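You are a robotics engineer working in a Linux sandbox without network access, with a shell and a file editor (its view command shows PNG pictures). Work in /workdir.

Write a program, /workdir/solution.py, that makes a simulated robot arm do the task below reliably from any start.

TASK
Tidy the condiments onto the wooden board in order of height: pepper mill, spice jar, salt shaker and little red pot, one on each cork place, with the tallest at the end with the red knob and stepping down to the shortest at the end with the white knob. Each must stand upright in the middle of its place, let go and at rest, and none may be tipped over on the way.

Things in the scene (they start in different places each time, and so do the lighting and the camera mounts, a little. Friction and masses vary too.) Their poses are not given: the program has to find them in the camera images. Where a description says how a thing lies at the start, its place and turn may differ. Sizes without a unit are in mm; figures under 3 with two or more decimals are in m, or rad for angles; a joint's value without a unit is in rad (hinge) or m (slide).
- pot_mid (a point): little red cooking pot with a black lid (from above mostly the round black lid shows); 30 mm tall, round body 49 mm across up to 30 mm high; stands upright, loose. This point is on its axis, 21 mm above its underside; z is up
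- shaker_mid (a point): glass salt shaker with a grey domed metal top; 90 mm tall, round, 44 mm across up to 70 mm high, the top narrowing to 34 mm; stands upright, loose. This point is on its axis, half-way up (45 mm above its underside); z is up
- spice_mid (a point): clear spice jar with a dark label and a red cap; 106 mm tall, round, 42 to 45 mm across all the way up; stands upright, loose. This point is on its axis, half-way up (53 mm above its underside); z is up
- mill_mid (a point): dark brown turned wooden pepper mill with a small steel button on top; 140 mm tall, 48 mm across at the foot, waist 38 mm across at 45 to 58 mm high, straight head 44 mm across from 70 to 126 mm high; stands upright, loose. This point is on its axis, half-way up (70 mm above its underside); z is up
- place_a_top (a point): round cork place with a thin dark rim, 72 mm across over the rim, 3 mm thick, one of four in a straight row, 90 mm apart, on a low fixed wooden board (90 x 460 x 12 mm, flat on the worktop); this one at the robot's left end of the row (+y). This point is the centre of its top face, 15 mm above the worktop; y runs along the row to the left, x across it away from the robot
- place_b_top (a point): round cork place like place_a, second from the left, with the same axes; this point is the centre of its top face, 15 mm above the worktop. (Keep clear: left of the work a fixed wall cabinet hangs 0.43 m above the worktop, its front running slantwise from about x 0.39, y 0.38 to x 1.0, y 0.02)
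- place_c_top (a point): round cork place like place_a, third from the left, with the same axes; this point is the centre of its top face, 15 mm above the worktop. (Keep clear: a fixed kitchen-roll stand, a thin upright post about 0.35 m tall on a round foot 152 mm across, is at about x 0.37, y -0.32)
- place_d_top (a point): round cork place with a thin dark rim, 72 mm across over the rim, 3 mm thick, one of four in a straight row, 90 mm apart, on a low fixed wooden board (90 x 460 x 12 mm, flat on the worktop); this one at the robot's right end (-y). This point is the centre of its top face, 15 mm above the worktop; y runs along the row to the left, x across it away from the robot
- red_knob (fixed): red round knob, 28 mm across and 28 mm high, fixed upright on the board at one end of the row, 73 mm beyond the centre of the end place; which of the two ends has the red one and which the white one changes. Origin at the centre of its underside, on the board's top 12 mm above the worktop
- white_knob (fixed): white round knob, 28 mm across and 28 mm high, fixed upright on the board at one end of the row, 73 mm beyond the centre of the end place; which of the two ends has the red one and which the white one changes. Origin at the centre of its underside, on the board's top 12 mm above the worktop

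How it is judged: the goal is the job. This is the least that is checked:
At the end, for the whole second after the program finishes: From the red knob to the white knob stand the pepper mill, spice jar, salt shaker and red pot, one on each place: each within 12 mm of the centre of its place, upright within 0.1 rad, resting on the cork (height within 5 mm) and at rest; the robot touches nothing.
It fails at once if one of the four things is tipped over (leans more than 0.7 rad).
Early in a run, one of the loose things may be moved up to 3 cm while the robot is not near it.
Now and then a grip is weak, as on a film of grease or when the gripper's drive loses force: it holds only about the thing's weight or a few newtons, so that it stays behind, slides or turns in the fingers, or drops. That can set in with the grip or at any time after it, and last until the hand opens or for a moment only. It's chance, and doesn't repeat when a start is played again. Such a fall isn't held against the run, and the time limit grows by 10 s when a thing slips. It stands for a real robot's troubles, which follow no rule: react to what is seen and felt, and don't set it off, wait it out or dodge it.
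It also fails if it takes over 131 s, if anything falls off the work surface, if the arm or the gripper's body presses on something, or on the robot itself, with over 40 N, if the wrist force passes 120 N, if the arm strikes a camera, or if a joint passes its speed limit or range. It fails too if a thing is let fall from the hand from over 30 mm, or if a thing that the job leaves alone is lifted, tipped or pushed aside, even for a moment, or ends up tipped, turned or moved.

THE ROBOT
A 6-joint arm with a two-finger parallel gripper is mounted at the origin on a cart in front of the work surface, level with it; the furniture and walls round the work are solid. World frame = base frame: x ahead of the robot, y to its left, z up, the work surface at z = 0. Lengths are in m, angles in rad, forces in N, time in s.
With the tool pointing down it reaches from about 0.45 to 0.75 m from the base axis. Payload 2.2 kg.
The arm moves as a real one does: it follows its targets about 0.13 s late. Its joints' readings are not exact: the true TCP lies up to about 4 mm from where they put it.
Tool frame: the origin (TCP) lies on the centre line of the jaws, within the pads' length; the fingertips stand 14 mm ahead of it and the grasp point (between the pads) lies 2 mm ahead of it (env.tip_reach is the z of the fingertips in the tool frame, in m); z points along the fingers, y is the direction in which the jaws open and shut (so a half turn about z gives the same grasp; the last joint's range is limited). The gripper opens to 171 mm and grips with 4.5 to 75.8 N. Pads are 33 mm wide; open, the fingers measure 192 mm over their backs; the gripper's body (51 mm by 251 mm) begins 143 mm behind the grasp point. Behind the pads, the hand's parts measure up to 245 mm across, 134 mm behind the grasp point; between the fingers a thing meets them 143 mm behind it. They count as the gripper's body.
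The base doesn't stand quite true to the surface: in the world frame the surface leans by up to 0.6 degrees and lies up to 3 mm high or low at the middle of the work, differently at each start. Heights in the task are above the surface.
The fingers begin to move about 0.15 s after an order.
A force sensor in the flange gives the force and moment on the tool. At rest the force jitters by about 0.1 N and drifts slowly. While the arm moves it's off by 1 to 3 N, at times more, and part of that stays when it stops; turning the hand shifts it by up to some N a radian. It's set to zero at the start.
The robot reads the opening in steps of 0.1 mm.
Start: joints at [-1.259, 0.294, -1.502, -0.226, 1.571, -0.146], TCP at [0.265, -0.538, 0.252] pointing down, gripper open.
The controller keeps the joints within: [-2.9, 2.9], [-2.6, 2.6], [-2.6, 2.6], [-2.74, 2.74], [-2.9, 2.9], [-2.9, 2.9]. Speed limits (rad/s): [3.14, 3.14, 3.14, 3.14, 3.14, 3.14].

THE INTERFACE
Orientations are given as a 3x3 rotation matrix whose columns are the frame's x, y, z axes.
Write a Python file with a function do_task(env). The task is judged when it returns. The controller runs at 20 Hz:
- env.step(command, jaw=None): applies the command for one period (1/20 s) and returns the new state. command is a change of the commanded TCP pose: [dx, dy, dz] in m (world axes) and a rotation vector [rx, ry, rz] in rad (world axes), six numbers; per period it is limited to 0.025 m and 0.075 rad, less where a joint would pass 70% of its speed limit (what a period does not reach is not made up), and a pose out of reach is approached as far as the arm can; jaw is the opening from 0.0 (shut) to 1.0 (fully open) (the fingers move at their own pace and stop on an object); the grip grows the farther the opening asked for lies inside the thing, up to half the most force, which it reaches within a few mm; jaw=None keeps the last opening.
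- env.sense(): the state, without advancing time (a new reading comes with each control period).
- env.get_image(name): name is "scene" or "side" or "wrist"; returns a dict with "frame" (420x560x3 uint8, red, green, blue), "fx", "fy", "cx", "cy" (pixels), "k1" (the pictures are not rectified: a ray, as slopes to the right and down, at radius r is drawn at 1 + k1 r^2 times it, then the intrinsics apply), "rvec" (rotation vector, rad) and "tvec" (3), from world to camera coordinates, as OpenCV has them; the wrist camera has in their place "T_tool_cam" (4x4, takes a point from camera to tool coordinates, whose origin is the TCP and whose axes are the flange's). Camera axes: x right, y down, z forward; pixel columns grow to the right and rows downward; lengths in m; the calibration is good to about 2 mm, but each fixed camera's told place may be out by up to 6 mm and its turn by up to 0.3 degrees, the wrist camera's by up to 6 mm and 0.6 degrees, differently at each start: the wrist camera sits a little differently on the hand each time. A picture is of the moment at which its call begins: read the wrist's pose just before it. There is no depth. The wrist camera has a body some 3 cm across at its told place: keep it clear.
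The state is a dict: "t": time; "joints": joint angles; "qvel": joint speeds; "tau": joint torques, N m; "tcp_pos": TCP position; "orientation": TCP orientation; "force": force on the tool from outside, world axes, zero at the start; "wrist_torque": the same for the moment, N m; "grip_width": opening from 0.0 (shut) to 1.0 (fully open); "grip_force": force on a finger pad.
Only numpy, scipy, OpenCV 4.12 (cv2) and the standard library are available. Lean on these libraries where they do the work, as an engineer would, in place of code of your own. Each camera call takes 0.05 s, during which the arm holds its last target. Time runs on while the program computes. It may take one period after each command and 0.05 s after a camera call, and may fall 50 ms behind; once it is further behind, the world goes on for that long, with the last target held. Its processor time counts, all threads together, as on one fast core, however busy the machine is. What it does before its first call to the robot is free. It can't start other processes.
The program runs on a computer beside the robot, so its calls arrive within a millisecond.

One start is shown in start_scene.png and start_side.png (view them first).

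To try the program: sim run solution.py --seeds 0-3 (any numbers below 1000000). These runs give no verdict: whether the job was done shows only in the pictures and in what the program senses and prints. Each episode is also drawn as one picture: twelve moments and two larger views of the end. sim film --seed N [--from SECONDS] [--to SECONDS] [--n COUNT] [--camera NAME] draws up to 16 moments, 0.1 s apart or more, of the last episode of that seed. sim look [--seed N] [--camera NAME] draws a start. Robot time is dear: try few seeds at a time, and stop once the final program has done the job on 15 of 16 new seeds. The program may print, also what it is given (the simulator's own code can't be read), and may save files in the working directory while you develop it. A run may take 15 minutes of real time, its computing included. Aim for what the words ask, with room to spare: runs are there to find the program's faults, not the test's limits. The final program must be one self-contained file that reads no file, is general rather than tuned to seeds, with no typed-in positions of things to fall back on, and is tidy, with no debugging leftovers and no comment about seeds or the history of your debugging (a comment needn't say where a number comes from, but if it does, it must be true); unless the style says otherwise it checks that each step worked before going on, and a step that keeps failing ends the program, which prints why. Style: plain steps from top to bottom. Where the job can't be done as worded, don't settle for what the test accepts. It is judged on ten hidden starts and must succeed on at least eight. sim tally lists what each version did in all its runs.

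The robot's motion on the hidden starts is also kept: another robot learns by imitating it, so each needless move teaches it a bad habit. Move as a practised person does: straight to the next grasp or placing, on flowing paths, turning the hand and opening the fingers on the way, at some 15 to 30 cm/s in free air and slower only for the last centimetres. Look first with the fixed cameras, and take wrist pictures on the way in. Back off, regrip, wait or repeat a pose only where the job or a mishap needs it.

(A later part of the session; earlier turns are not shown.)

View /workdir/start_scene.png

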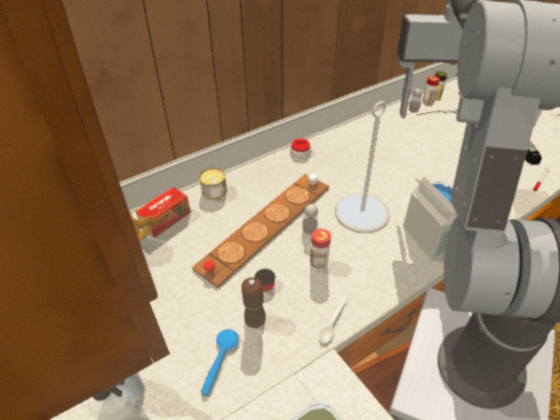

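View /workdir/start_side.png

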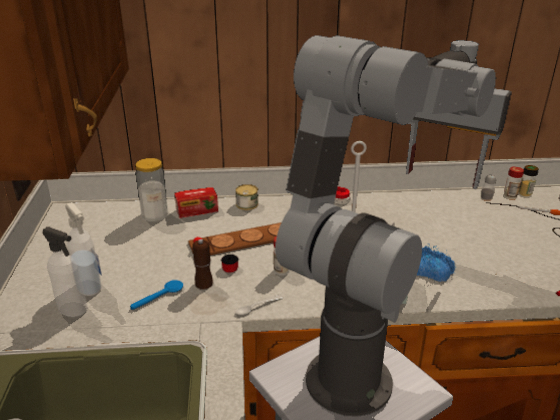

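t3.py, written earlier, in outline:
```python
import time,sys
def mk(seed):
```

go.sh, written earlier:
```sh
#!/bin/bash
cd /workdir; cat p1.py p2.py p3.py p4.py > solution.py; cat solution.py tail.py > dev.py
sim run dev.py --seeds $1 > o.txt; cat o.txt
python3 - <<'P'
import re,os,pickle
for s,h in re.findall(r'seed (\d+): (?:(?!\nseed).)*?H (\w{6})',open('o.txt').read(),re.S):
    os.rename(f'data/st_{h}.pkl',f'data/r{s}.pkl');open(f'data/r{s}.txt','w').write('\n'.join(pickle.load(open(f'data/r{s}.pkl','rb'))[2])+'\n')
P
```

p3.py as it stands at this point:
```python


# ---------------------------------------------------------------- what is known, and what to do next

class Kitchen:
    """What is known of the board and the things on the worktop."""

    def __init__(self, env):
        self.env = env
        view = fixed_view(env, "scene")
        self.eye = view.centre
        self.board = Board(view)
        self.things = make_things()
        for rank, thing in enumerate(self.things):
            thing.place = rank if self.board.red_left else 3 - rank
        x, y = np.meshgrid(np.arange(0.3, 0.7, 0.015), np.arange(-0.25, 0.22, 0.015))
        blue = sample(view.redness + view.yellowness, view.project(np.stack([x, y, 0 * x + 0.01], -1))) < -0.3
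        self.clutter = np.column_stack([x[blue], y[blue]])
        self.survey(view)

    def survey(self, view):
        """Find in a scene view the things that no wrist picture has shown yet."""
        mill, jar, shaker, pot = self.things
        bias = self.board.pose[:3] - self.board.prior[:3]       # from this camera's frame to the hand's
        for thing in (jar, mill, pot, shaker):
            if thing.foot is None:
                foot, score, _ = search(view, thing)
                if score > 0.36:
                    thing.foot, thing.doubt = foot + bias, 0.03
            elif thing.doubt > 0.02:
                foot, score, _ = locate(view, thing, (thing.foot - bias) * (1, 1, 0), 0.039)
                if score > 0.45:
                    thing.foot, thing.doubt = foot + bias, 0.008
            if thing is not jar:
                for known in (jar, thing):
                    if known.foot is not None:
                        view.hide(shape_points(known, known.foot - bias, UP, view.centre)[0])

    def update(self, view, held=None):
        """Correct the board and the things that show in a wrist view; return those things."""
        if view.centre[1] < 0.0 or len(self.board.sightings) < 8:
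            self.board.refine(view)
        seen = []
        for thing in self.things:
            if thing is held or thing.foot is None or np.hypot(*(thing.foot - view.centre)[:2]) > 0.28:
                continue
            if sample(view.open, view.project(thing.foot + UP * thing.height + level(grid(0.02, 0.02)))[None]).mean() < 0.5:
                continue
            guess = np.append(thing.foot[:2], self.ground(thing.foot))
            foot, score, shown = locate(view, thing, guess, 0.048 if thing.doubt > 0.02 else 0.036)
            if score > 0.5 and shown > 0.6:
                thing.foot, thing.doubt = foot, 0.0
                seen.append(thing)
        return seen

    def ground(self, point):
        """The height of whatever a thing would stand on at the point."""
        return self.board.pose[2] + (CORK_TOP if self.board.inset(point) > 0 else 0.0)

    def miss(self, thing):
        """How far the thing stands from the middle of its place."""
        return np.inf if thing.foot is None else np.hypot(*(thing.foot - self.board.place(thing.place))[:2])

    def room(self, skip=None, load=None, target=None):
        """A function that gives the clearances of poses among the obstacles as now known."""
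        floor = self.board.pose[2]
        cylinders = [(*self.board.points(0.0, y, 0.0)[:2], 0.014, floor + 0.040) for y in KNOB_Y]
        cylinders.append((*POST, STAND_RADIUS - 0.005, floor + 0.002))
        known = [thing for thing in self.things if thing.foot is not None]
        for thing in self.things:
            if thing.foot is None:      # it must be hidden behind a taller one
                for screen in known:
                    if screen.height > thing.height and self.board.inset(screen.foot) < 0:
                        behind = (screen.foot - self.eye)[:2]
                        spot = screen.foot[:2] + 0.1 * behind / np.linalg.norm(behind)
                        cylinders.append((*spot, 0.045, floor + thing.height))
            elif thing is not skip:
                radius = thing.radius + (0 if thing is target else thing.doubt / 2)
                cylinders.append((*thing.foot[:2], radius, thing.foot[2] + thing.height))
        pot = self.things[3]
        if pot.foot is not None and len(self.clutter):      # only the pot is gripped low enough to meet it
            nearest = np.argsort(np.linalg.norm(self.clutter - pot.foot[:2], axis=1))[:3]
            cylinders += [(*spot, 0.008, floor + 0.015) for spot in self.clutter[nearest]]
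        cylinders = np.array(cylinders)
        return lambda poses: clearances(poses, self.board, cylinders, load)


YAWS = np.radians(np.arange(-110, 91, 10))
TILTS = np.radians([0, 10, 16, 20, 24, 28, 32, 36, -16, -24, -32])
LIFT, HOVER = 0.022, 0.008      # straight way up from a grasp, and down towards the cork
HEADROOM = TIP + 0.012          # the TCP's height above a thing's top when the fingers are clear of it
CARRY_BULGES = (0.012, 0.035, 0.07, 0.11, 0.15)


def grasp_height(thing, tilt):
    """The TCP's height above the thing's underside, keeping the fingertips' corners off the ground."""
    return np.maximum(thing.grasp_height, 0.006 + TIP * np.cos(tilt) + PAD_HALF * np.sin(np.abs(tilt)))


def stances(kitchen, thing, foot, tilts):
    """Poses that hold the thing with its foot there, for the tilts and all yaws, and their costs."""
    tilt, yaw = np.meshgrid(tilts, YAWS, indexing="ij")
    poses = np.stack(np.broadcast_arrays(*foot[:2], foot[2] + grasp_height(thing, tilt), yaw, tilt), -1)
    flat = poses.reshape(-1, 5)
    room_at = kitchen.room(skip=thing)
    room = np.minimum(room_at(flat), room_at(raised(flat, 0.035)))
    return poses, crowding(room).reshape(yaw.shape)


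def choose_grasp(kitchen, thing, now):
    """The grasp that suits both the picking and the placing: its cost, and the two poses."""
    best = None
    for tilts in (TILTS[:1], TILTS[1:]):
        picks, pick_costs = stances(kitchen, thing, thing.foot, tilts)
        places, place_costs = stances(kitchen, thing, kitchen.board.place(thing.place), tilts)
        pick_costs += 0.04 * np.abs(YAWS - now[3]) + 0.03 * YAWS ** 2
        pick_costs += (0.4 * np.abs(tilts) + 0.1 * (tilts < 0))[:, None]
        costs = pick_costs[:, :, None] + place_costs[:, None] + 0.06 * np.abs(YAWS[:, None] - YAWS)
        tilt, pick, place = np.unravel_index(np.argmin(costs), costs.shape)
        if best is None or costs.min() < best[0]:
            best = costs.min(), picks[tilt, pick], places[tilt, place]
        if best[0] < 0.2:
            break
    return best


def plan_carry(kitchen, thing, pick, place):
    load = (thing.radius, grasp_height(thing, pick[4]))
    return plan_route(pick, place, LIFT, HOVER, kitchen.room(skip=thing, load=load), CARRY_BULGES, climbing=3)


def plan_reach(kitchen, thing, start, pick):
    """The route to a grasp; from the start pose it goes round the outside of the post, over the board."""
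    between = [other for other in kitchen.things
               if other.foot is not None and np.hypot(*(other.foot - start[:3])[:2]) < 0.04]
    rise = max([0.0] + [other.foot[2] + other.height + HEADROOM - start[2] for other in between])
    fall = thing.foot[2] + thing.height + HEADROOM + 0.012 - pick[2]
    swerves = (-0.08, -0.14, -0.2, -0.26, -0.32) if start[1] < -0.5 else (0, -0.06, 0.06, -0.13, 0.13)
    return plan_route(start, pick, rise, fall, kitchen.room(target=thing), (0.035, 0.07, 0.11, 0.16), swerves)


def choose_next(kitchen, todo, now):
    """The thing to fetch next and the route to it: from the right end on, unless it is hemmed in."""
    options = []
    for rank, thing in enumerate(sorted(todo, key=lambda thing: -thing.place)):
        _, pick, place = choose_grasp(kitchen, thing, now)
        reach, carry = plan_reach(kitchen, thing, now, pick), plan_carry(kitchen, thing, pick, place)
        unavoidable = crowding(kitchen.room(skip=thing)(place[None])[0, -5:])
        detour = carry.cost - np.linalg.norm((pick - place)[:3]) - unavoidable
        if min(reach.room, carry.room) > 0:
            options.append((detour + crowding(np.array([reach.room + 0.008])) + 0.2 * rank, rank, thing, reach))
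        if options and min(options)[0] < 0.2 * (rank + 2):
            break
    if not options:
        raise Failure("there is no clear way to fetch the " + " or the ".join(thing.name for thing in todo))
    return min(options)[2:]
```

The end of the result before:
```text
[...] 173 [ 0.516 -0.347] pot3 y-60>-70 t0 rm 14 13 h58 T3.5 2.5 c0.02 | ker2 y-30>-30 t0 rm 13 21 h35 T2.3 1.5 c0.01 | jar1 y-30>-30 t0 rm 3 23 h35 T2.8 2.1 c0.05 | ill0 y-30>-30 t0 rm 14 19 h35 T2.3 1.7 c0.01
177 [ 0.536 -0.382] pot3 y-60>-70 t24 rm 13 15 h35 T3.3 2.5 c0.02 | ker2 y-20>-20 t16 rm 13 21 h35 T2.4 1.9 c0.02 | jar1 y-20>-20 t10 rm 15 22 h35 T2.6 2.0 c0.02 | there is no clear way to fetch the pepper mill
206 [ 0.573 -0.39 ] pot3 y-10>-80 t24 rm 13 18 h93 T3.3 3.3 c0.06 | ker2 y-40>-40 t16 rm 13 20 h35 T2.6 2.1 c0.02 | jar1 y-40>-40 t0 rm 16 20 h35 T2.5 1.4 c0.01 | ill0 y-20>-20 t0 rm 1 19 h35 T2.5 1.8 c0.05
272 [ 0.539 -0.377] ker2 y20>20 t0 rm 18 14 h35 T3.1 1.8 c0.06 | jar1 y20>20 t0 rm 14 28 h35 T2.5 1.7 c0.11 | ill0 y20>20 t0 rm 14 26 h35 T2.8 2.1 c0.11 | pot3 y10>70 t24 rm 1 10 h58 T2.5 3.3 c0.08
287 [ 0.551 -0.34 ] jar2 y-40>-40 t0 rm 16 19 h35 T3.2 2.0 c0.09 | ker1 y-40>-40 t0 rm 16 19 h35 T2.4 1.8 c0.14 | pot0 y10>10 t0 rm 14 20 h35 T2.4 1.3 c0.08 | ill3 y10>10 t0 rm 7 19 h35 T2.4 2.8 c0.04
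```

```bash
cd /workdir; cat > t4.py <<'E'
from t3 import *
for seed in (61,93,111,177,206,60,173,165,272):
    k=mk(seed);now=START;todo=list(k.things)
    while todo:
        try: th,ro=choose_next(k,todo,now)
        except Failure: th=todo[0];ro=plan_reach(k,th,now,choose_grasp(k,th,now)[1])
        if ro.room<.006:
            P=ro.poses(24,2);R=k.room(target=th)(P);i,j=np.unravel_index(R.argmin(),R.shape);print(seed,th.name,ro.start,ro.goal,'at',i,P[i],'col',j-R.shape[1],R.min())
        _,pick,place=choose_grasp(k,th,now);th.foot=k.board.place(th.place);todo.remove(th);now=place
E
python3 t4.py
```

```text
61 pepper mill [ 0.659 -0.086  0.037  0.349  0.   ] [0.63  0.111 0.088 0.349 0.   ] at 24 [0.629 0.11  0.187 0.349 0.   ] col -4 -0.0063961372494697605
93 pepper mill [ 0.643 -0.207  0.085 -0.175  0.175] [0.624 0.13  0.088 0.    0.   ] at 22 [0.62  0.117 0.2   0.    0.   ] col -4 -0.026032115668058395
111 pepper mill [ 0.51  -0.385  0.041 -1.396  0.489] [ 0.577  0.119  0.088 -0.524  0.   ] at 23 [ 0.574  0.11   0.194 -0.524  0.   ] col -4 -0.0194482639849186
177 pepper mill [ 0.607 -0.216  0.085 -0.349  0.175] [ 0.575  0.097  0.088 -0.349  0.   ] at 24 [ 0.575  0.095  0.187 -0.349  0.   ] col -4 -0.0047339498072862946
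206 pepper mill [ 0.622 -0.216  0.085 -0.698  0.   ] [ 0.59   0.08   0.088 -0.349  0.   ] at 25 [ 0.59   0.08   0.178 -0.349  0.   ] col -4 0.0005690906077623209
60 spice jar [ 0.641 -0.168  0.037  0.175  0.   ] [0.622 0.127 0.07  0.175 0.   ] at 21 [0.605 0.106 0.171 0.175 0.   ] col -4 0.00300568774342537
173 spice jar [ 0.56  -0.268  0.067 -0.524  0.   ] [ 0.601  0.111  0.07  -0.524  0.   ] at 21 [ 0.598  0.085  0.171 -0.524  0.   ] col -4 0.00300568774342537
165 spice jar [ 0.648 -0.105  0.037 -1.222  0.   ] [ 0.629  0.115  0.07  -1.047  0.   ] at 20 [ 0.604  0.089  0.175 -1.117  0.   ] col -4 0.002517260390520054
272 red pot [ 0.64  -0.127  0.103  0.349  0.   ] [0.595 0.102 0.026 0.175 0.419] at 24 [0.595 0.101 0.091 0.178 0.41 ] col -4 0.001150428149104113
```

```bash
cd /workdir; python3 - <<'E'
s=open('p3.py').read()
s=s.replace("room_at(raised(flat, 0.035)))","room_at(raised(flat, thing.height + HEADROOM + 0.015 - thing.grasp_height)))")
open('p3.py','w').write(s)
E
OMP_NUM_THREADS=1 python3 t3.py 4 300 | cut -c1-260; ./go.sh 2,5; cat data/r2.txt
```

```text
35 [ 0.552 -0.369] ill3 y-40>-40 t0 rm 14 15 h35 T3.7 2.9 c0.04 | jar2 y-40>-50 t0 rm 5 20 h35 T3.1 2.4 c0.05 | ker1 y-50>-50 t0 rm 16 21 h35 T2.1 1.4 c0.01 | pot0 y-70>-70 t0 rm 14 20 h35 T2.0 1.7 c0.01
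56 [ 0.546 -0.422] ill3 y-40>-40 t10 rm 13 35 h35 T2.8 2.0 c0.04 | ker1 y-40>-40 t0 rm 13 25 h35 T3.2 2.1 c0.09 | pot0 y-40>-60 t0 rm 14 16 h35 T2.3 2.0 c0.09 | jar2 y-20>-20 t10 rm 4 17 h93 T2.8 3.2 c0.07
60 [ 0.492 -0.393] ill3 y-40>-40 t0 rm 14 17 h35 T3.3 2.4 c0.01 | ker1 y-40>-40 t0 rm 14 34 h35 T2.6 1.5 c0.06 | pot0 y10>10 t0 rm 14 20 h35 T2.4 1.8 c0.07 | jar2 y0>0 t0 rm 3 20 h35 T2.6 3.0 c0.05
67 [ 0.519 -0.396] pot3 y-80>-70 t24 rm 13 18 h58 T3.6 3.1 c0.04 | jar1 y-20>-20 t0 rm 13 15 h35 T2.6 1.7 c0.07 | ill0 y-20>-20 t0 rm 14 19 h35 T2.1 1.3 c0.06 | ker2 y-20>-20 t16 rm 14 6 h35 T2.7 2.8 c0.05
80 [ 0.509 -0.404] pot3 y-70>-110 t-32 rm 2 12 h35 T3.5 1.7 c0.07 | jar1 y-40>-40 t0 rm 12 30 h35 T2.9 2.2 c0.06 | ill0 y-30>-30 t0 rm 14 19 h35 T2.1 1.4 c0.07 | ker2 y-30>-30 t16 rm 14 9 h35 T2.5 1.9 c0.04
126 [ 0.529 -0.299] ill3 y-50>-50 t0 rm 14 16 h35 T3.1 1.9 c0.05 | ker1 y-40>-40 t10 rm 14 23 h35 T2.6 1.8 c0.06 | jar2 y-30>-30 t0 rm 3 15 h35 T2.4 2.5 c0.05 | pot0 y10>10 t10 rm 13 18 h35 T2.5 2.0 c0.02
127 [ 0.5   -0.375] ill3 y-40>-40 t0 rm 14 20 h58 T3.2 2.4 c0.02 | jar2 y-30>-30 t0 rm 6 19 h35 T3.1 2.4 c0.05 | ker1 y10>10 t0 rm 16 23 h35 T2.3 1.5 c0.01 | pot0 y20>20 t0 rm 14 23 h35 T2.0 1.2 c0.01
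165 [ 0.557 -0.359] ill3 y-40>-40 t0 rm 14 19 h58 T3.8 3.0 c0.05 | ker1 y-40>-40 t0 rm 14 50 h35 T2.7 1.5 c0.06 | pot0 y-40>-70 t0 rm 14 19 h35 T1.9 1.4 c0.08 | jar2 y-60>-60 t0 rm 3 20 h93 T2.4 2.9 c0.06
173 [ 0.516 -0.347] pot3 y-60>-70 t0 rm 14 13 h58 T3.5 2.5 c0.02 | ker2 y-30>-30 t0 rm 13 21 h35 T2.3 1.5 c0.01 | jar1 y-30>-30 t0 rm 3 23 h35 T2.8 2.1 c0.04 | ill0 y-30>-30 t0 rm 14 19 h35 T2.3 1.7 c0.01
200 [ 0.54 -0.34] jar1 y-40>-40 t0 rm 16 40 h35 T2.9 1.5 c0.37 | ker2 y-30>-30 t10 rm 16 14 h35 T2.3 1.9 c0.18 | ill0 y-30>-30 t0 rm 14 18 h35 T2.4 1.6 c0.16 | pot3 y20>70 t10 rm 13 18 h35 T2.6 2.8 c0.06
seed 2: stopped at 30.57 s: the program stopped with an error, or used up its computing time (30.57 s, 0.17 s of it while the program computed)
  peaks (forces smoothed over 0.04 s; joint_speed as a share of its limit): {'wrist_N': 6.66, 'joint_speed': 0.37}
  printed:
    Traceback (most recent call last):
      File "/workdir/dev.py", line 1011, in do_task
        _pk.dump((_LOG,_IM,_EV),open(f'/workdir/data/st_{h}.pkl','wb'))
        ~~~~~~~~^^^^^^^^^^^^^^^^^^^^^^^^^^^^^^^^^^^^^^^^^^^^^^^^^^^^^^^
    OSError: [Errno 27] File too large
    0.00 choose_next red pot>3 [ 0.391  -0.1745  0.0261  0.5236  0.4887] room 0.012
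    6.72 let_go red pot True miss 7.2 board [ 0.5729 -0.2943  0.0005 -0.5766]
    6.72 choose_next red pot>3 [ 0.5035 -0.4017  0.0421  1.0472  0.5585] room 0.011
    10.07 let_go red pot True miss 3.4 board [ 0.5723 -0.2975 -0.0031 -0.5754]
    10.07 choose_next salt shaker>2 [0.618  0.0475 0.0525 0.6981 0.    ] room 0.011
    17.22 let_go salt shaker True miss 5.9 board [ 0.5725 -0.2979 -0.0032 -0.5816]
    17.22 choose_next pepper mill>0 [ 0.489  -0.0195  0.0844  0.6981  0.    ] room 0.008
    23.17 let_go pepper mill True miss 1.0 board [ 0.5724 -0.2973 -0.0013 -0.5824]
    23.17 choose_next spice jar>1 [0.432  0.0555 0.0689 0.6981 0.    ] room 0.013
    29.77 let_go spice jar True miss 2.1 board [ 0.573  -0.2973 -0.0004 -0.5805]
    all four things stand on their places
    H cb902d
seed 5: stopped at 27.77 s: the program stopped with an error, or used up its computing time (27.77 s, 0.28 s of it while the program computed)
  peaks (forces smoothed over 0.04 s; joint_speed as a share of its limit): {'wrist_N': 11.84, 'joint_speed': 0.43}
  printed:
    Traceback (most recent call last):
      File "/workdir/dev.py", line 1011, in do_task
        _pk.dump((_LOG,_IM,_EV),open(f'/workdir/data/st_{h}.pkl','wb'))
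        ~~~~~~~~^^^^^^^^^^^^^^^^^^^^^^^^^^^^^^^^^^^^^^^^^^^^^^^^^^^^^^^
    OSError: [Errno 27] File too large
    0.00 choose_next pepper mill>3 [ 0.602  -0.013   0.088  -0.6981  0.1745] room 0.013
    7.67 let_go pepper mill False miss 2.0 board [ 0.6259 -0.2408 -0.0008 -0.3654]
    8.43 choose_next spice jar>2 [ 0.454   0.0915  0.0691 -0.3491  0.    ] room 0.016
    15.38 let_go spice jar True miss 2.0 board [ 0.6255 -0.2415 -0.0021 -0.3667]
    15.38 choose_next salt shaker>1 [ 0.418  -0.1365  0.0517  0.6981  0.    ] room 0.012
    21.43 let_go salt shaker True miss 3.8 board [ 0.6264 -0.2443 -0.0023 -0.3703]
    21.43 choose_next red pot>0 [ 0.438  -0.0685  0.02    0.6981  0.    ] room 0.014
    27.07 let_go red pot True miss 5.3 board [ 0.6263 -0.2445 -0.0017 -0.3699]
    all four things stand on their places
    H 497551
seed 2 drawn, picture: /workdir/pics/film_20_2.png
seed 5 drawn, picture: /workdir/pics/film_20_5.png
2 run
Traceback (most recent call last):
  File "<stdin>", line 3, in <module>
_pickle.UnpicklingError: pickle data was truncated
```

View /workdir/pics/film_20_2.png

```bash
cd /workdir; ls -la data/r2.pkl data/st*; rm -f data/st_* data/r2.*; python3 - <<'E'
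s=open('tail.py').read()
s=s.replace("        _pk.dump((_LOG,_IM,_EV)","        _IM[:]=[(n,st,dict(r,frame=cv2.imencode('.jpg',r['frame'],[1,94,cv2.IMWRITE_JPEG_SAMPLING_FACTOR,cv2.IMWRITE_JPEG_SAMPLING_FACTOR_444])[1])) for n,st,r in _IM]\n        _pk.dump((_LOG,_IM,_EV)")
open('tail.py','w').write(s)
E
wc -l solution.py; ./go.sh 2,5; cat data/r2.txt
```

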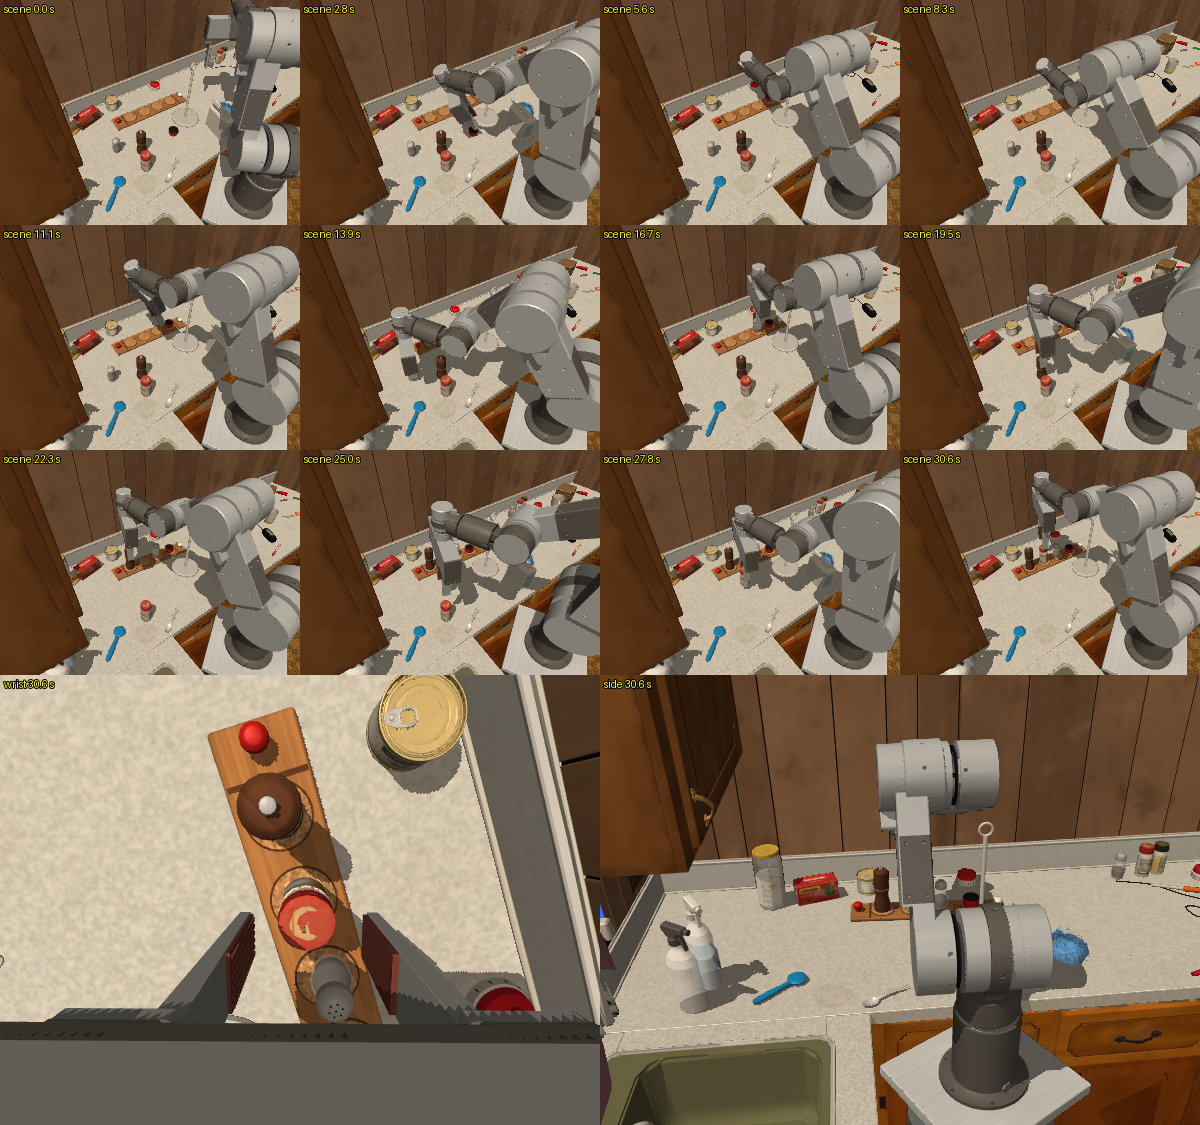

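```text
-rw-r--r-- 1 agent agent 67108864 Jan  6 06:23 data/r2.pkl
-rw-r--r-- 1 agent agent 67108864 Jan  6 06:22 data/st_497551.pkl
974 solution.py
seed 2: ran (37.59 s, 0.19 s of it while the program computed)
  peaks (forces smoothed over 0.04 s; joint_speed as a share of its limit): {'wrist_N': 11.11, 'joint_speed': 0.38}
  printed:
    0.00 choose_next red pot>3 [ 0.391  -0.1745  0.0261  0.5236  0.4887] room 0.012
    6.74 let_go red pot True miss 7.4 board [ 0.5729 -0.2943  0.0005 -0.5764]
    6.74 choose_next red pot>3 [ 0.5036 -0.4015  0.0421  1.0472  0.5585] room 0.011
    10.09 let_go red pot True miss 3.3 board [ 0.5723 -0.2975 -0.0031 -0.5757]
    10.09 choose_next salt shaker>2 [0.618  0.0475 0.0526 0.6981 0.    ] room 0.011
    the salt shaker slipped
    14.49 let_go salt shaker True miss 393.2 board [ 0.5723 -0.2978 -0.0036 -0.5785]
    14.49 choose_next salt shaker>2 [0.6109 0.0527 0.0484 0.6981 0.    ] room 0.016
    20.09 let_go salt shaker True miss 5.4 board [ 0.5724 -0.2979 -0.0032 -0.5816]
    20.09 choose_next pepper mill>0 [ 0.489  -0.0195  0.0844  0.6981  0.    ] room 0.008
    26.04 let_go pepper mill True miss 1.0 board [ 0.5724 -0.2973 -0.0013 -0.5822]
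    26.04 choose_next spice jar>1 [0.432  0.0555 0.0689 0.6981 0.    ] room 0.013
    the spice jar slipped
    30.04 let_go spice jar True miss 354.3 board [ 0.5725 -0.2971 -0.001  -0.5821]
    30.04 choose_next spice jar>1 [0.4336 0.0547 0.069  0.6981 0.    ] room 0.014
    35.49 let_go spice jar True miss 1.8 board [ 0.5729 -0.2973 -0.0006 -0.5812]
    all four things stand on their places
    H cb902d
seed 5: ran (28.92 s, 0.12 s of it while the program computed)
  peaks (forces smoothed over 0.04 s; joint_speed as a share of its limit): {'wrist_N': 12.15, 'joint_speed': 0.43}
  printed:
    0.00 choose_next pepper mill>3 [ 0.602  -0.013   0.088  -0.6981  0.1745] room 0.013
    7.52 let_go pepper mill False miss 2.1 board [ 0.6259 -0.2408 -0.0008 -0.3655]
    8.27 choose_next spice jar>2 [ 0.454   0.0915  0.0691 -0.3491  0.    ] room 0.016
    15.22 let_go spice jar True miss 2.9 board [ 0.6256 -0.2415 -0.0021 -0.3667]
    15.22 choose_next salt shaker>1 [ 0.418  -0.137   0.0517  0.6981  0.    ] room 0.012
    21.27 let_go salt shaker True miss 3.8 board [ 0.6264 -0.2443 -0.0023 -0.3702]
    21.27 choose_next red pot>0 [ 0.438  -0.0685  0.02    0.6981  0.    ] room 0.014
    26.92 let_go red pot True miss 5.4 board [ 0.6263 -0.2445 -0.0017 -0.3704]
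    all four things stand on their places
    H 497551
seed 2 drawn, picture: /workdir/pics/film_22_2.png
seed 5 drawn, picture: /workdir/pics/film_22_5.png
2 run
0.00 locate spice jar [0.432 0.065 0.   ] d [2. 1.] 0.70 1.00
0.00 locate spice jar [ 0.372 -0.108  0.   ] d [-2.  0.] 0.37 1.00
0.00 locate spice jar [ 0.6365 -0.069   0.    ] d [ 2.5 -1. ] 0.15 1.00
0.00 locate pepper mill [ 0.49   -0.0105  0.    ] d [ 0.  -2.5] 0.63 1.00
0.00 locate pepper mill [ 0.5155 -0.056   0.    ] d [-6.5  8. ] 0.29 1.00
0.00 locate pepper mill [0.48   0.0085 0.    ] d [ 2.  -3.5] 0.16 1.00
0.00 locate red pot [ 0.391  -0.1745  0.    ] d [ 1.  -2.5] 0.56 1.00
0.00 locate red pot [ 0.392 -0.183  0.   ] d [-2.  9.] 0.53 1.00
0.00 locate red pot [ 0.484 -0.056  0.   ] d [-2.  0.] 0.20 0.52
0.00 locate salt shaker [0.6005 0.035  0.    ] d [-1.5 -1. ] 0.57 1.00
0.00 locate salt shaker [0.426 0.016 0.   ] d [0. 0.] 0.23 0.58
0.00 locate salt shaker [ 0.481 -0.061  0.   ] d [-1. -1.] 0.21 0.55
0.00 plan_carry [ 0.4891 -0.3909  0.0411  1.0472  0.4887] room 0.018 h 0.035
0.00 choose_next red pot>3 [ 0.391  -0.1745  0.0261  0.5236  0.4887] room 0.012
1.99 locate red pot [ 0.3905 -0.1845 -0.    ] d [ -0.5 -10. ] 0.97 1.00
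2.19 locate red pot [ 0.391  -0.185  -0.0001] d [ 0.5 -0.5] 0.94 1.00
2.39 locate red pot [ 0.392  -0.1855 -0.0003] d [ 1.  -0.5] 0.94 1.00
2.59 locate red pot [ 0.393  -0.186  -0.0005] d [ 1.  -0.5] 0.96 1.00
2.79 locate red pot [ 0.3925 -0.187  -0.0005] d [-0.5 -1. ] 0.95 1.00
2.99 locate red pot [ 0.392  -0.1875 -0.0005] d [-0.5 -0.5] 0.95 1.00
3.34 locate red pot [ 0.3915 -0.187  -0.0005] d [-0.5  0.5] 0.96 1.00
3.34 reach_for True corr [  1.0257 -12.965   -0.5021]
3.89 close_on True gap 46.4 F 37.9 err [ 0.6005 -0.3596  0.8911]
3.89 find [-6.0292 -6.0292] 0.74 F 37.9 gap 46.4 z -0.0005
3.89 plan_carry [ 0.5008 -0.4016  0.0475  1.0472  0.4887] room 0.015 h 0.042
4.04 find [-5.9668 -5.9668] 0.74 F 37.9 gap 46.4 z -0.0005
4.19 find [-6.0959 -6.0959] 0.74 F 37.9 gap 46.4 z 0.0035
4.34 find [-5.6728 -5.6728] 0.73 F 37.9 gap 46.4 z 0.0159
4.49 find [-6.3016 -6.3016] 0.77 F 37.9 gap 46.4 z 0.0275
4.69 find [-6.2919 -6.2919] 0.83 F 37.9 gap 46.4 z 0.0388
4.89 find [-7.011 -7.011] 0.77 F 37.9 gap 46.4 z 0.0399
5.09 find [-6.7939 -6.7939] 0.84 F 37.9 gap 46.4 z 0.0405
5.29 find [-6.151 -6.151] 0.72 F 37.9 gap 46.4 z 0.0406
5.49 find [-6.2094 -6.2094] 0.81 F 37.9 gap 46.4 z 0.0392
5.69 find [-5.6205 -5.6205] 0.79 F 37.9 gap 46.4 z 0.0307
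6.39 set_down True above lowest 6.5
6.44 locate spice jar [0.4321 0.0653 0.    ] d [  7. -14.] 0.70 1.00
6.44 locate pepper mill [ 0.4901 -0.0102  0.    ] d [  7. -14.] 0.62 1.00
6.44 locate salt shaker [0.6111 0.0618 0.    ] d [17.5 12.5] 0.57 1.00
6.74 locate red pot [ 0.5036 -0.4015  0.0155] d [1.5 0.5] 0.91 1.00
6.74 let_go red pot True miss 7.4 board [ 0.5729 -0.2943  0.0005 -0.5764]
6.74 plan_carry [ 0.4993 -0.4075  0.0421  1.0472  0.5585] room 0.017 h 0.023
6.74 choose_next red pot>3 [ 0.5036 -0.4015  0.0421  1.0472  0.5585] room 0.011
6.94 locate red pot [ 0.5031 -0.402   0.015 ] d [-0.5 -0.5] 0.92 1.00
7.14 locate red pot [ 0.5031 -0.4025  0.014 ] d [ 0.  -0.5] 0.94 1.00
7.34 locate red pot [ 0.5026 -0.403   0.0132] d [-0.5 -0.5] 0.90 1.00
7.54 locate red pot [ 0.5026 -0.403   0.0128] d [0. 0.] 0.96 1.00
7.89 locate red pot [ 0.5021 -0.404   0.0125] d [-0.5 -1. ] 0.97 1.00
7.99 reach_for True corr [-1.1968 -1.8962 -2.7619]
8.49 close_on True gap 46.4 F 37.9 err [ 0.4134 -0.4353  0.9743]
8.49 find [-4.1652 -3.6037] 0.75 F 37.9 gap 46.4 z 0.0125
8.49 plan_carry [ 0.5011 -0.4066  0.0463  1.0472  0.5585] room 0.016 h 0.023
8.64 find [-4.3258 -3.835 ] 0.76 F 37.9 gap 46.4 z 0.0125
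8.79 find [-4.5739 -4.1755] 0.76 F 37.9 gap 46.4 z 0.0169
8.94 find [-4.4983 -3.8988] 0.74 F 37.9 gap 46.4 z 0.0296
9.09 find [-3.8478 -3.45  ] 0.75 F 37.9 gap 46.4 z 0.0341
9.74 set_down True above lowest 9.1
10.09 locate red pot [ 0.5016 -0.4089  0.0119] d [ 0.5 -2. ] 0.98 1.00
10.09 let_go red pot True miss 3.3 board [ 0.5723 -0.2975 -0.0031 -0.5757]
10.09 plan_carry [ 0.5478 -0.3352  0.0639  0.6981  0.    ] room 0.011 h 0.034
10.09 choose_next salt shaker>2 [0.618  0.0475 0.0526 0.6981 0.    ] room 0.011
10.44 locate red pot [ 0.5011 -0.4094  0.0115] d [-0.5 -0.5] 0.98 1.00
10.79 locate red pot [ 0.5021 -0.4079  0.0111] d [1.  1.5] 0.97 1.00
11.14 locate red pot [ 0.5031 -0.4074  0.0111] d [1.  0.5] 0.79 0.71
11.49 locate pepper mill [ 0.4905 -0.017  -0.0037] d [-6.5  7.5] 0.88 1.00
11.74 locate pepper mill [ 0.4905 -0.018  -0.0036] d [ 0. -1.] 0.88 1.00
11.74 locate spice jar [ 0.429   0.0585 -0.0036] d [-10.    7.5] 0.75 0.89
11.74 locate salt shaker [ 0.6095  0.062  -0.0036] d [-8.5 14.5] 0.71 0.90
11.94 locate pepper mill [ 0.491  -0.018  -0.0036] d [0.5 0. ] 0.69 0.64
11.94 locate spice jar [ 0.4295  0.058  -0.0036] d [ 0.5 -0.5] 0.79 1.00
11.94 locate salt shaker [ 0.6095  0.0605 -0.0036] d [ 0.  -1.5] 0.74 1.00
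12.14 locate salt shaker [ 0.6095  0.0585 -0.0036] d [ 0. -2.] 0.78 1.00
12.34 locate salt shaker [ 0.6095  0.056  -0.0036] d [ 0.  -2.5] 0.78 1.00
12.54 locate salt shaker [ 0.609   0.0545 -0.0036] d [-0.5 -1.5] 0.74 1.00
12.89 locate salt shaker [ 0.61    0.055  -0.0036] d [1.  0.5] 0.67 1.00
13.09 reach_for True corr [-8.2107  7.4133 -4.1422]
13.64 close_on True gap 38.3 F 37.5 err [ 0.2751 -0.218   0.7561]
13.64 find [ -5.4499 -17.7943] 0.56 F 37.5 gap 38.3 z -0.0036
13.64 plan_carry [ 0.5518 -0.3319  0.0702  0.6981  0.    ] room 0.012 h 0.042
13.79 find [ -5.808  -18.4103] 0.53 F 13.1 gap 38.6 z -0.0028
14.14 set_down False above lowest 3.0
14.49 locate salt shaker [ 0.6109  0.0527 -0.0036] d [ 0. -2.] 0.66 1.00
14.49 let_go salt shaker True miss 393.2 board [ 0.5723 -0.2978 -0.0036 -0.5785]
14.49 plan_carry [ 0.5477 -0.3354  0.0634  0.6981  0.    ] room 0.011 h 0.035
14.49 choose_next salt shaker>2 [0.6109 0.0527 0.0484 0.6981 0.    ] room 0.016
14.69 locate salt shaker [ 0.6109  0.0527 -0.0036] d [0. 0.] 0.66 1.00
14.89 locate salt shaker [ 0.6109  0.0532 -0.0036] d [0.  0.5] 0.68 1.00
15.09 locate salt shaker [ 0.6104  0.0527 -0.0036] d [-0.5 -0.5] 0.71 1.00
15.29 locate salt shaker [ 0.6104  0.0532 -0.0036] d [0.  0.5] 0.73 1.00
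15.64 locate salt shaker [ 0.6109  0.0527 -0.0036] d [ 0.5 -0.5] 0.71 1.00
15.99 locate salt shaker [ 0.6109  0.0527 -0.0036] d [0. 0.] 0.67 1.00
15.99 reach_for True corr [-0.0231  0.0224  0.    ]
16.59 close_on True gap 38.3 F 37.5 err [ 0.2561 -0.1801  0.6394]
16.59 find [ -4.6963 -16.3359] 0.54 F 37.5 gap 38.3 z -0.0036
16.59 plan_carry [ 0.5513 -0.3324  0.07    0.6981  0.    ] room 0.012 h 0.042
16.74 find [ -4.6161 -16.1102] 0.54 F 37.5 gap 38.3 z -0.0036
16.89 find [ -4.0956 -14.0671] 0.56 F 37.4 gap 38.3 z -0.0001
17.04 find [ -4.9653 -17.5652] 0.56 F 37.4 gap 38.3 z 0.0133
17.19 find [ -4.8766 -17.7169] 0.56 F 37.4 gap 38.3 z 0.0240
17.39 find [ -4.8646 -18.0077] 0.56 F 37.4 gap 38.3 z 0.0334
17.59 find [ -4.8731 -17.7715] 0.57 F 37.4 gap 38.3 z 0.0360
17.79 find [ -5.1675 -18.9369] 0.57 F 37.4 gap 38.3 z 0.0368
17.99 find [ -4.8862 -18.2413] 0.55 F 37.4 gap 38.3 z 0.0373
17.99 locate pepper mill [ 0.489  -0.0195 -0.0036] d [-2.  -1.5] 0.88 0.93
18.19 find [ -4.8621 -17.8068] 0.56 F 37.4 gap 38.3 z 0.0386
18.39 find [ -5.2619 -19.5181] 0.57 F 37.4 gap 38.3 z 0.0385
18.59 find [ -4.8545 -16.8735] 0.54 F 37.4 gap 38.3 z 0.0381
18.79 find [ -3.704  -12.4648] 0.53 F 37.4 gap 38.3 z 0.0366
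18.99 find [ -4.0806 -14.0545] 0.57 F 37.4 gap 38.3 z 0.0310
19.74 set_down True above lowest 6.2
20.09 locate salt shaker [ 0.5523 -0.3326  0.0118] d [1. 0.] 0.64 1.00
20.09 let_go salt shaker True miss 5.4 board [ 0.5724 -0.2979 -0.0032 -0.5816]
20.09 plan_carry [ 0.5972 -0.2603  0.0818  0.6981  0.    ] room 0.018 h 0.133
20.09 plan_carry [ 0.6466 -0.185   0.0998  0.6981  0.    ] room 0.027 h 0.035
20.09 choose_next pepper mill>0 [ 0.489  -0.0195  0.0844  0.6981  0.    ] room 0.008
20.44 locate salt shaker [ 0.5523 -0.3326  0.0118] d [0. 0.] 0.67 1.00
20.79 locate salt shaker [ 0.5528 -0.3331  0.012 ] d [ 0.5 -0.5] 0.70 1.00
20.79 locate red pot [ 0.5021 -0.4069  0.012 ] d [-1.   0.5] 0.82 0.82
21.14 locate pepper mill [ 0.4905 -0.017  -0.0028] d [1.5 2.5] 0.92 1.00
21.39 locate pepper mill [ 0.4915 -0.017  -0.0029] d [1. 0.] 0.92 1.00
21.39 locate spice jar [ 0.43    0.06   -0.0029] d [0.5 2. ] 0.79 0.94
21.59 locate pepper mill [ 0.492  -0.018  -0.0022] d [ 0.5 -1. ] 0.97 1.00
21.59 locate spice jar [ 0.4305  0.0585 -0.0022] d [ 0.5 -1.5] 0.89 1.00
21.79 locate pepper mill [ 0.4925 -0.018  -0.0018] d [0.5 0. ] 0.97 1.00
21.79 locate spice jar [ 0.431   0.058  -0.0018] d [ 0.5 -0.5] 0.85 1.00
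21.99 locate pepper mill [ 0.493  -0.0185 -0.0018] d [ 0.5 -0.5] 0.97 1.00
21.99 locate spice jar [ 0.432   0.057  -0.0018] d [ 1. -1.] 0.81 1.00
22.19 locate pepper mill [ 0.493  -0.0195 -0.0018] d [ 0. -1.] 1.00 1.00
22.19 locate spice jar [ 0.4325  0.0565 -0.0018] d [ 0.5 -0.5] 0.84 1.00
22.54 locate pepper mill [ 0.4925 -0.0195 -0.0018] d [-0.5  0. ] 0.99 1.00
22.54 locate spice jar [ 0.432   0.0565 -0.0018] d [-0.5  0. ] 0.90 1.00
22.84 reach_for True corr [3.5384 0.0041 1.8187]
23.34 close_on True gap 43.1 F 37.9 err [ 0.5312 -0.2727  0.9798]
23.34 find [0.4776 2.4106] 0.92 F 37.9 gap 43.1 z -0.0018
23.34 plan_carry [ 0.6463 -0.1848  0.1082  0.6981  0.    ] room 0.027 h 0.042
23.49 find [0.5312 2.5484] 0.92 F 37.9 gap 43.1 z -0.0018
23.49 locate spice jar [ 0.4315  0.0565 -0.0018] d [-0.5  0. ] 0.87 1.00
23.64 find [0.4865 1.4397] 0.90 F 37.9 gap 43.1 z 0.0013
23.64 locate spice jar [ 0.4315  0.0565 -0.0018] d [0. 0.] 0.88 1.00
23.79 find [0.5734 2.8239] 0.92 F 37.9 gap 43.1 z 0.0147
23.79 locate spice jar [ 0.4315  0.0565 -0.0018] d [0. 0.] 0.89 1.00
23.94 find [0.8679 3.3772] 0.92 F 37.9 gap 43.1 z 0.0260
23.94 locate spice jar [ 0.4315  0.0565 -0.0018] d [0. 0.] 0.90 1.00
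24.14 find [0.7    3.3673] 0.90 F 37.9 gap 43.1 z 0.0381
24.14 locate spice jar [ 0.4315  0.056  -0.0018] d [ 0.  -0.5] 0.87 1.00
24.34 find [1.1711 3.8022] 0.93 F 37.9 gap 43.1 z 0.0387
24.34 locate spice jar [ 0.432   0.0555 -0.0011] d [ 0.5 -0.5] 0.83 1.00
24.54 find [1.0719 3.5242] 0.92 F 37.9 gap 43.1 z 0.0391
24.74 find [0.8001 2.6816] 0.90 F 37.9 gap 43.1 z 0.0393
24.94 find [1.0054 3.3739] 0.90 F 37.9 gap 43.1 z 0.0362
25.14 find [0.248  0.9312] 0.85 F 37.9 gap 43.1 z 0.0231
25.74 set_down True above lowest 7.5
26.04 locate pepper mill [ 0.6473 -0.1853  0.0137] d [ 1.  -0.5] 0.93 0.94
26.04 let_go pepper mill True miss 1.0 board [ 0.5724 -0.2973 -0.0013 -0.5822]
26.04 plan_carry [ 0.5972 -0.2597  0.0837  0.6981  0.    ] room 0.029 h 0.035
26.04 choose_next spice jar>1 [0.432  0.0555 0.0689 0.6981 0.    ] room 0.013
26.39 locate pepper mill [ 0.6473 -0.1853  0.0137] d [0. 0.] 0.90 1.00
26.74 locate pepper mill [ 0.6473 -0.1853  0.0138] d [0. 0.] 0.93 1.00
27.09 locate pepper mill [ 0.6473 -0.1848  0.0141] d [0.  0.5] 0.71 0.70
27.09 locate spice jar [ 0.4305  0.057  -0.0009] d [-1.5  1.5] 0.86 1.00
27.39 locate pepper mill [ 0.6473 -0.1843  0.014 ] d [0.  0.5] 0.86 1.00
27.39 locate spice jar [ 0.4305  0.057  -0.001 ] d [0. 0.] 0.85 1.00
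27.59 locate pepper mill [ 0.6483 -0.1843  0.014 ] d [1. 0.] 0.89 1.00
27.59 locate spice jar [ 0.431  0.057 -0.001] d [0.5 0. ] 0.84 1.00
27.79 locate spice jar [ 0.4325  0.057  -0.001 ] d [1.5 0. ] 0.67 0.91
27.99 locate spice jar [ 0.433  0.057 -0.001] d [0.5 0. ] 0.84 1.00
28.19 locate spice jar [ 0.4335  0.057  -0.001 ] d [0.5 0. ] 0.85 1.00
28.54 locate spice jar [ 0.433   0.0565 -0.001 ] d [-0.5 -0.5] 0.85 1.00
28.79 reach_for True corr [1.0607 1.0648 0.0513]
29.29 close_on True gap 43.1 F 37.9 err [ 0.7344 -0.0112  1.1013]
29.29 find [-1.4368 -1.5891] 0.65 F 37.9 gap 43.1 z -0.0010
29.29 plan_carry [ 0.5984 -0.2586  0.0911  0.6981  0.    ] room 0.028 h 0.042
29.44 find [-1.131 -0.793] 0.65 F 11.9 gap 43.3 z -0.0012
29.74 set_down False above lowest 3.2
30.04 locate spice jar [ 0.4336  0.0547 -0.001 ] d [ 0.  -1.5] 0.81 0.94
30.04 let_go spice jar True miss 354.3 board [ 0.5725 -0.2971 -0.001  -0.5821]
30.04 plan_carry [ 0.5973 -0.2595  0.084   0.6981  0.    ] room 0.030 h 0.035
30.04 choose_next spice jar>1 [0.4336 0.0547 0.069  0.6981 0.    ] room 0.014
30.24 locate spice jar [ 0.4336  0.0547 -0.001 ] d [0. 0.] 0.79 1.00
30.44 locate spice jar [ 0.4336  0.0547 -0.001 ] d [0. 0.] 0.80 1.00
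30.64 locate spice jar [ 0.4336  0.0547 -0.001 ] d [0. 0.] 0.82 1.00
30.84 locate spice jar [ 0.4341  0.0542 -0.001 ] d [ 0.5 -0.5] 0.80 1.00
31.04 locate spice jar [ 0.4336  0.0547 -0.001 ] d [-0.5  0.5] 0.82 1.00
31.39 locate spice jar [ 0.4336  0.0547 -0.001 ] d [0. 0.] 0.81 1.00
31.59 reach_for True corr [ 0.004 -0.004  0.   ]
32.09 close_on True gap 43.1 F 37.9 err [ 0.4704 -0.1089  0.8449]
32.09 find [-0.9038 -1.3913] 0.65 F 37.9 gap 43.1 z -0.0010
32.09 plan_carry [ 0.598  -0.2589  0.0908  0.6981  0.    ] room 0.029 h 0.042
32.24 find [-0.9564 -1.5331] 0.65 F 37.9 gap 43.1 z -0.0010
32.39 find [-0.6929 -1.2792] 0.64 F 37.9 gap 43.1 z 0.0027
32.54 find [-0.845 -1.351] 0.64 F 37.9 gap 43.1 z 0.0148
32.69 find [-0.3023 -0.1102] 0.64 F 37.9 gap 43.1 z 0.0256
32.89 find [-0.9153 -1.5064] 0.64 F 37.9 gap 43.1 z 0.0359
33.09 find [-0.413  -0.4645] 0.64 F 37.9 gap 43.1 z 0.0381
33.29 find [-0.5669 -1.179 ] 0.67 F 37.9 gap 43.1 z 0.0386
33.49 find [-0.7161 -1.3831] 0.65 F 37.9 gap 43.1 z 0.0389
33.69 find [-0.6081 -1.202 ] 0.64 F 37.9 gap 43.1 z 0.0392
33.69 locate pepper mill [ 0.6478 -0.1848  0.0151] d [-0.5 -0.5] 0.86 1.00
33.89 find [-0.7156 -1.4962] 0.66 F 37.9 gap 43.1 z 0.0391
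33.89 locate pepper mill [ 0.6478 -0.1853  0.0148] d [ 0.  -0.5] 0.92 1.00
34.09 find [-1.0812 -2.203 ] 0.62 F 37.9 gap 43.1 z 0.0381
34.09 locate pepper mill [ 0.6473 -0.1858  0.0144] d [-0.5 -0.5] 0.89 1.00
34.29 find [-1.1446 -2.5895] 0.60 F 37.9 gap 43.1 z 0.0331
34.49 find [-1.0947 -2.1067] 0.63 F 37.9 gap 43.1 z 0.0219
35.19 set_down True above lowest 6.7
35.49 locate pepper mill [ 0.6468 -0.1848  0.0144] d [-0.5  1. ] 0.90 1.00
35.49 locate spice jar [ 0.5994 -0.2595  0.0144] d [ 1.  -0.5] 0.73 0.93
35.49 let_go spice jar True miss 1.8 board [ 0.5729 -0.2973 -0.0006 -0.5812]
35.74 locate pepper mill [ 0.6468 -0.1848  0.0146] d [0. 0.] 0.89 1.00
35.74 locate spice jar [ 0.5999 -0.2595  0.0146] d [0.5 0. ] 0.72 1.00
35.99 locate pepper mill [ 0.6468 -0.1848  0.0147] d [0. 0.] 0.92 1.00
35.99 locate spice jar [ 0.5994 -0.26    0.0147] d [-0.5 -0.5] 0.76 1.00
```

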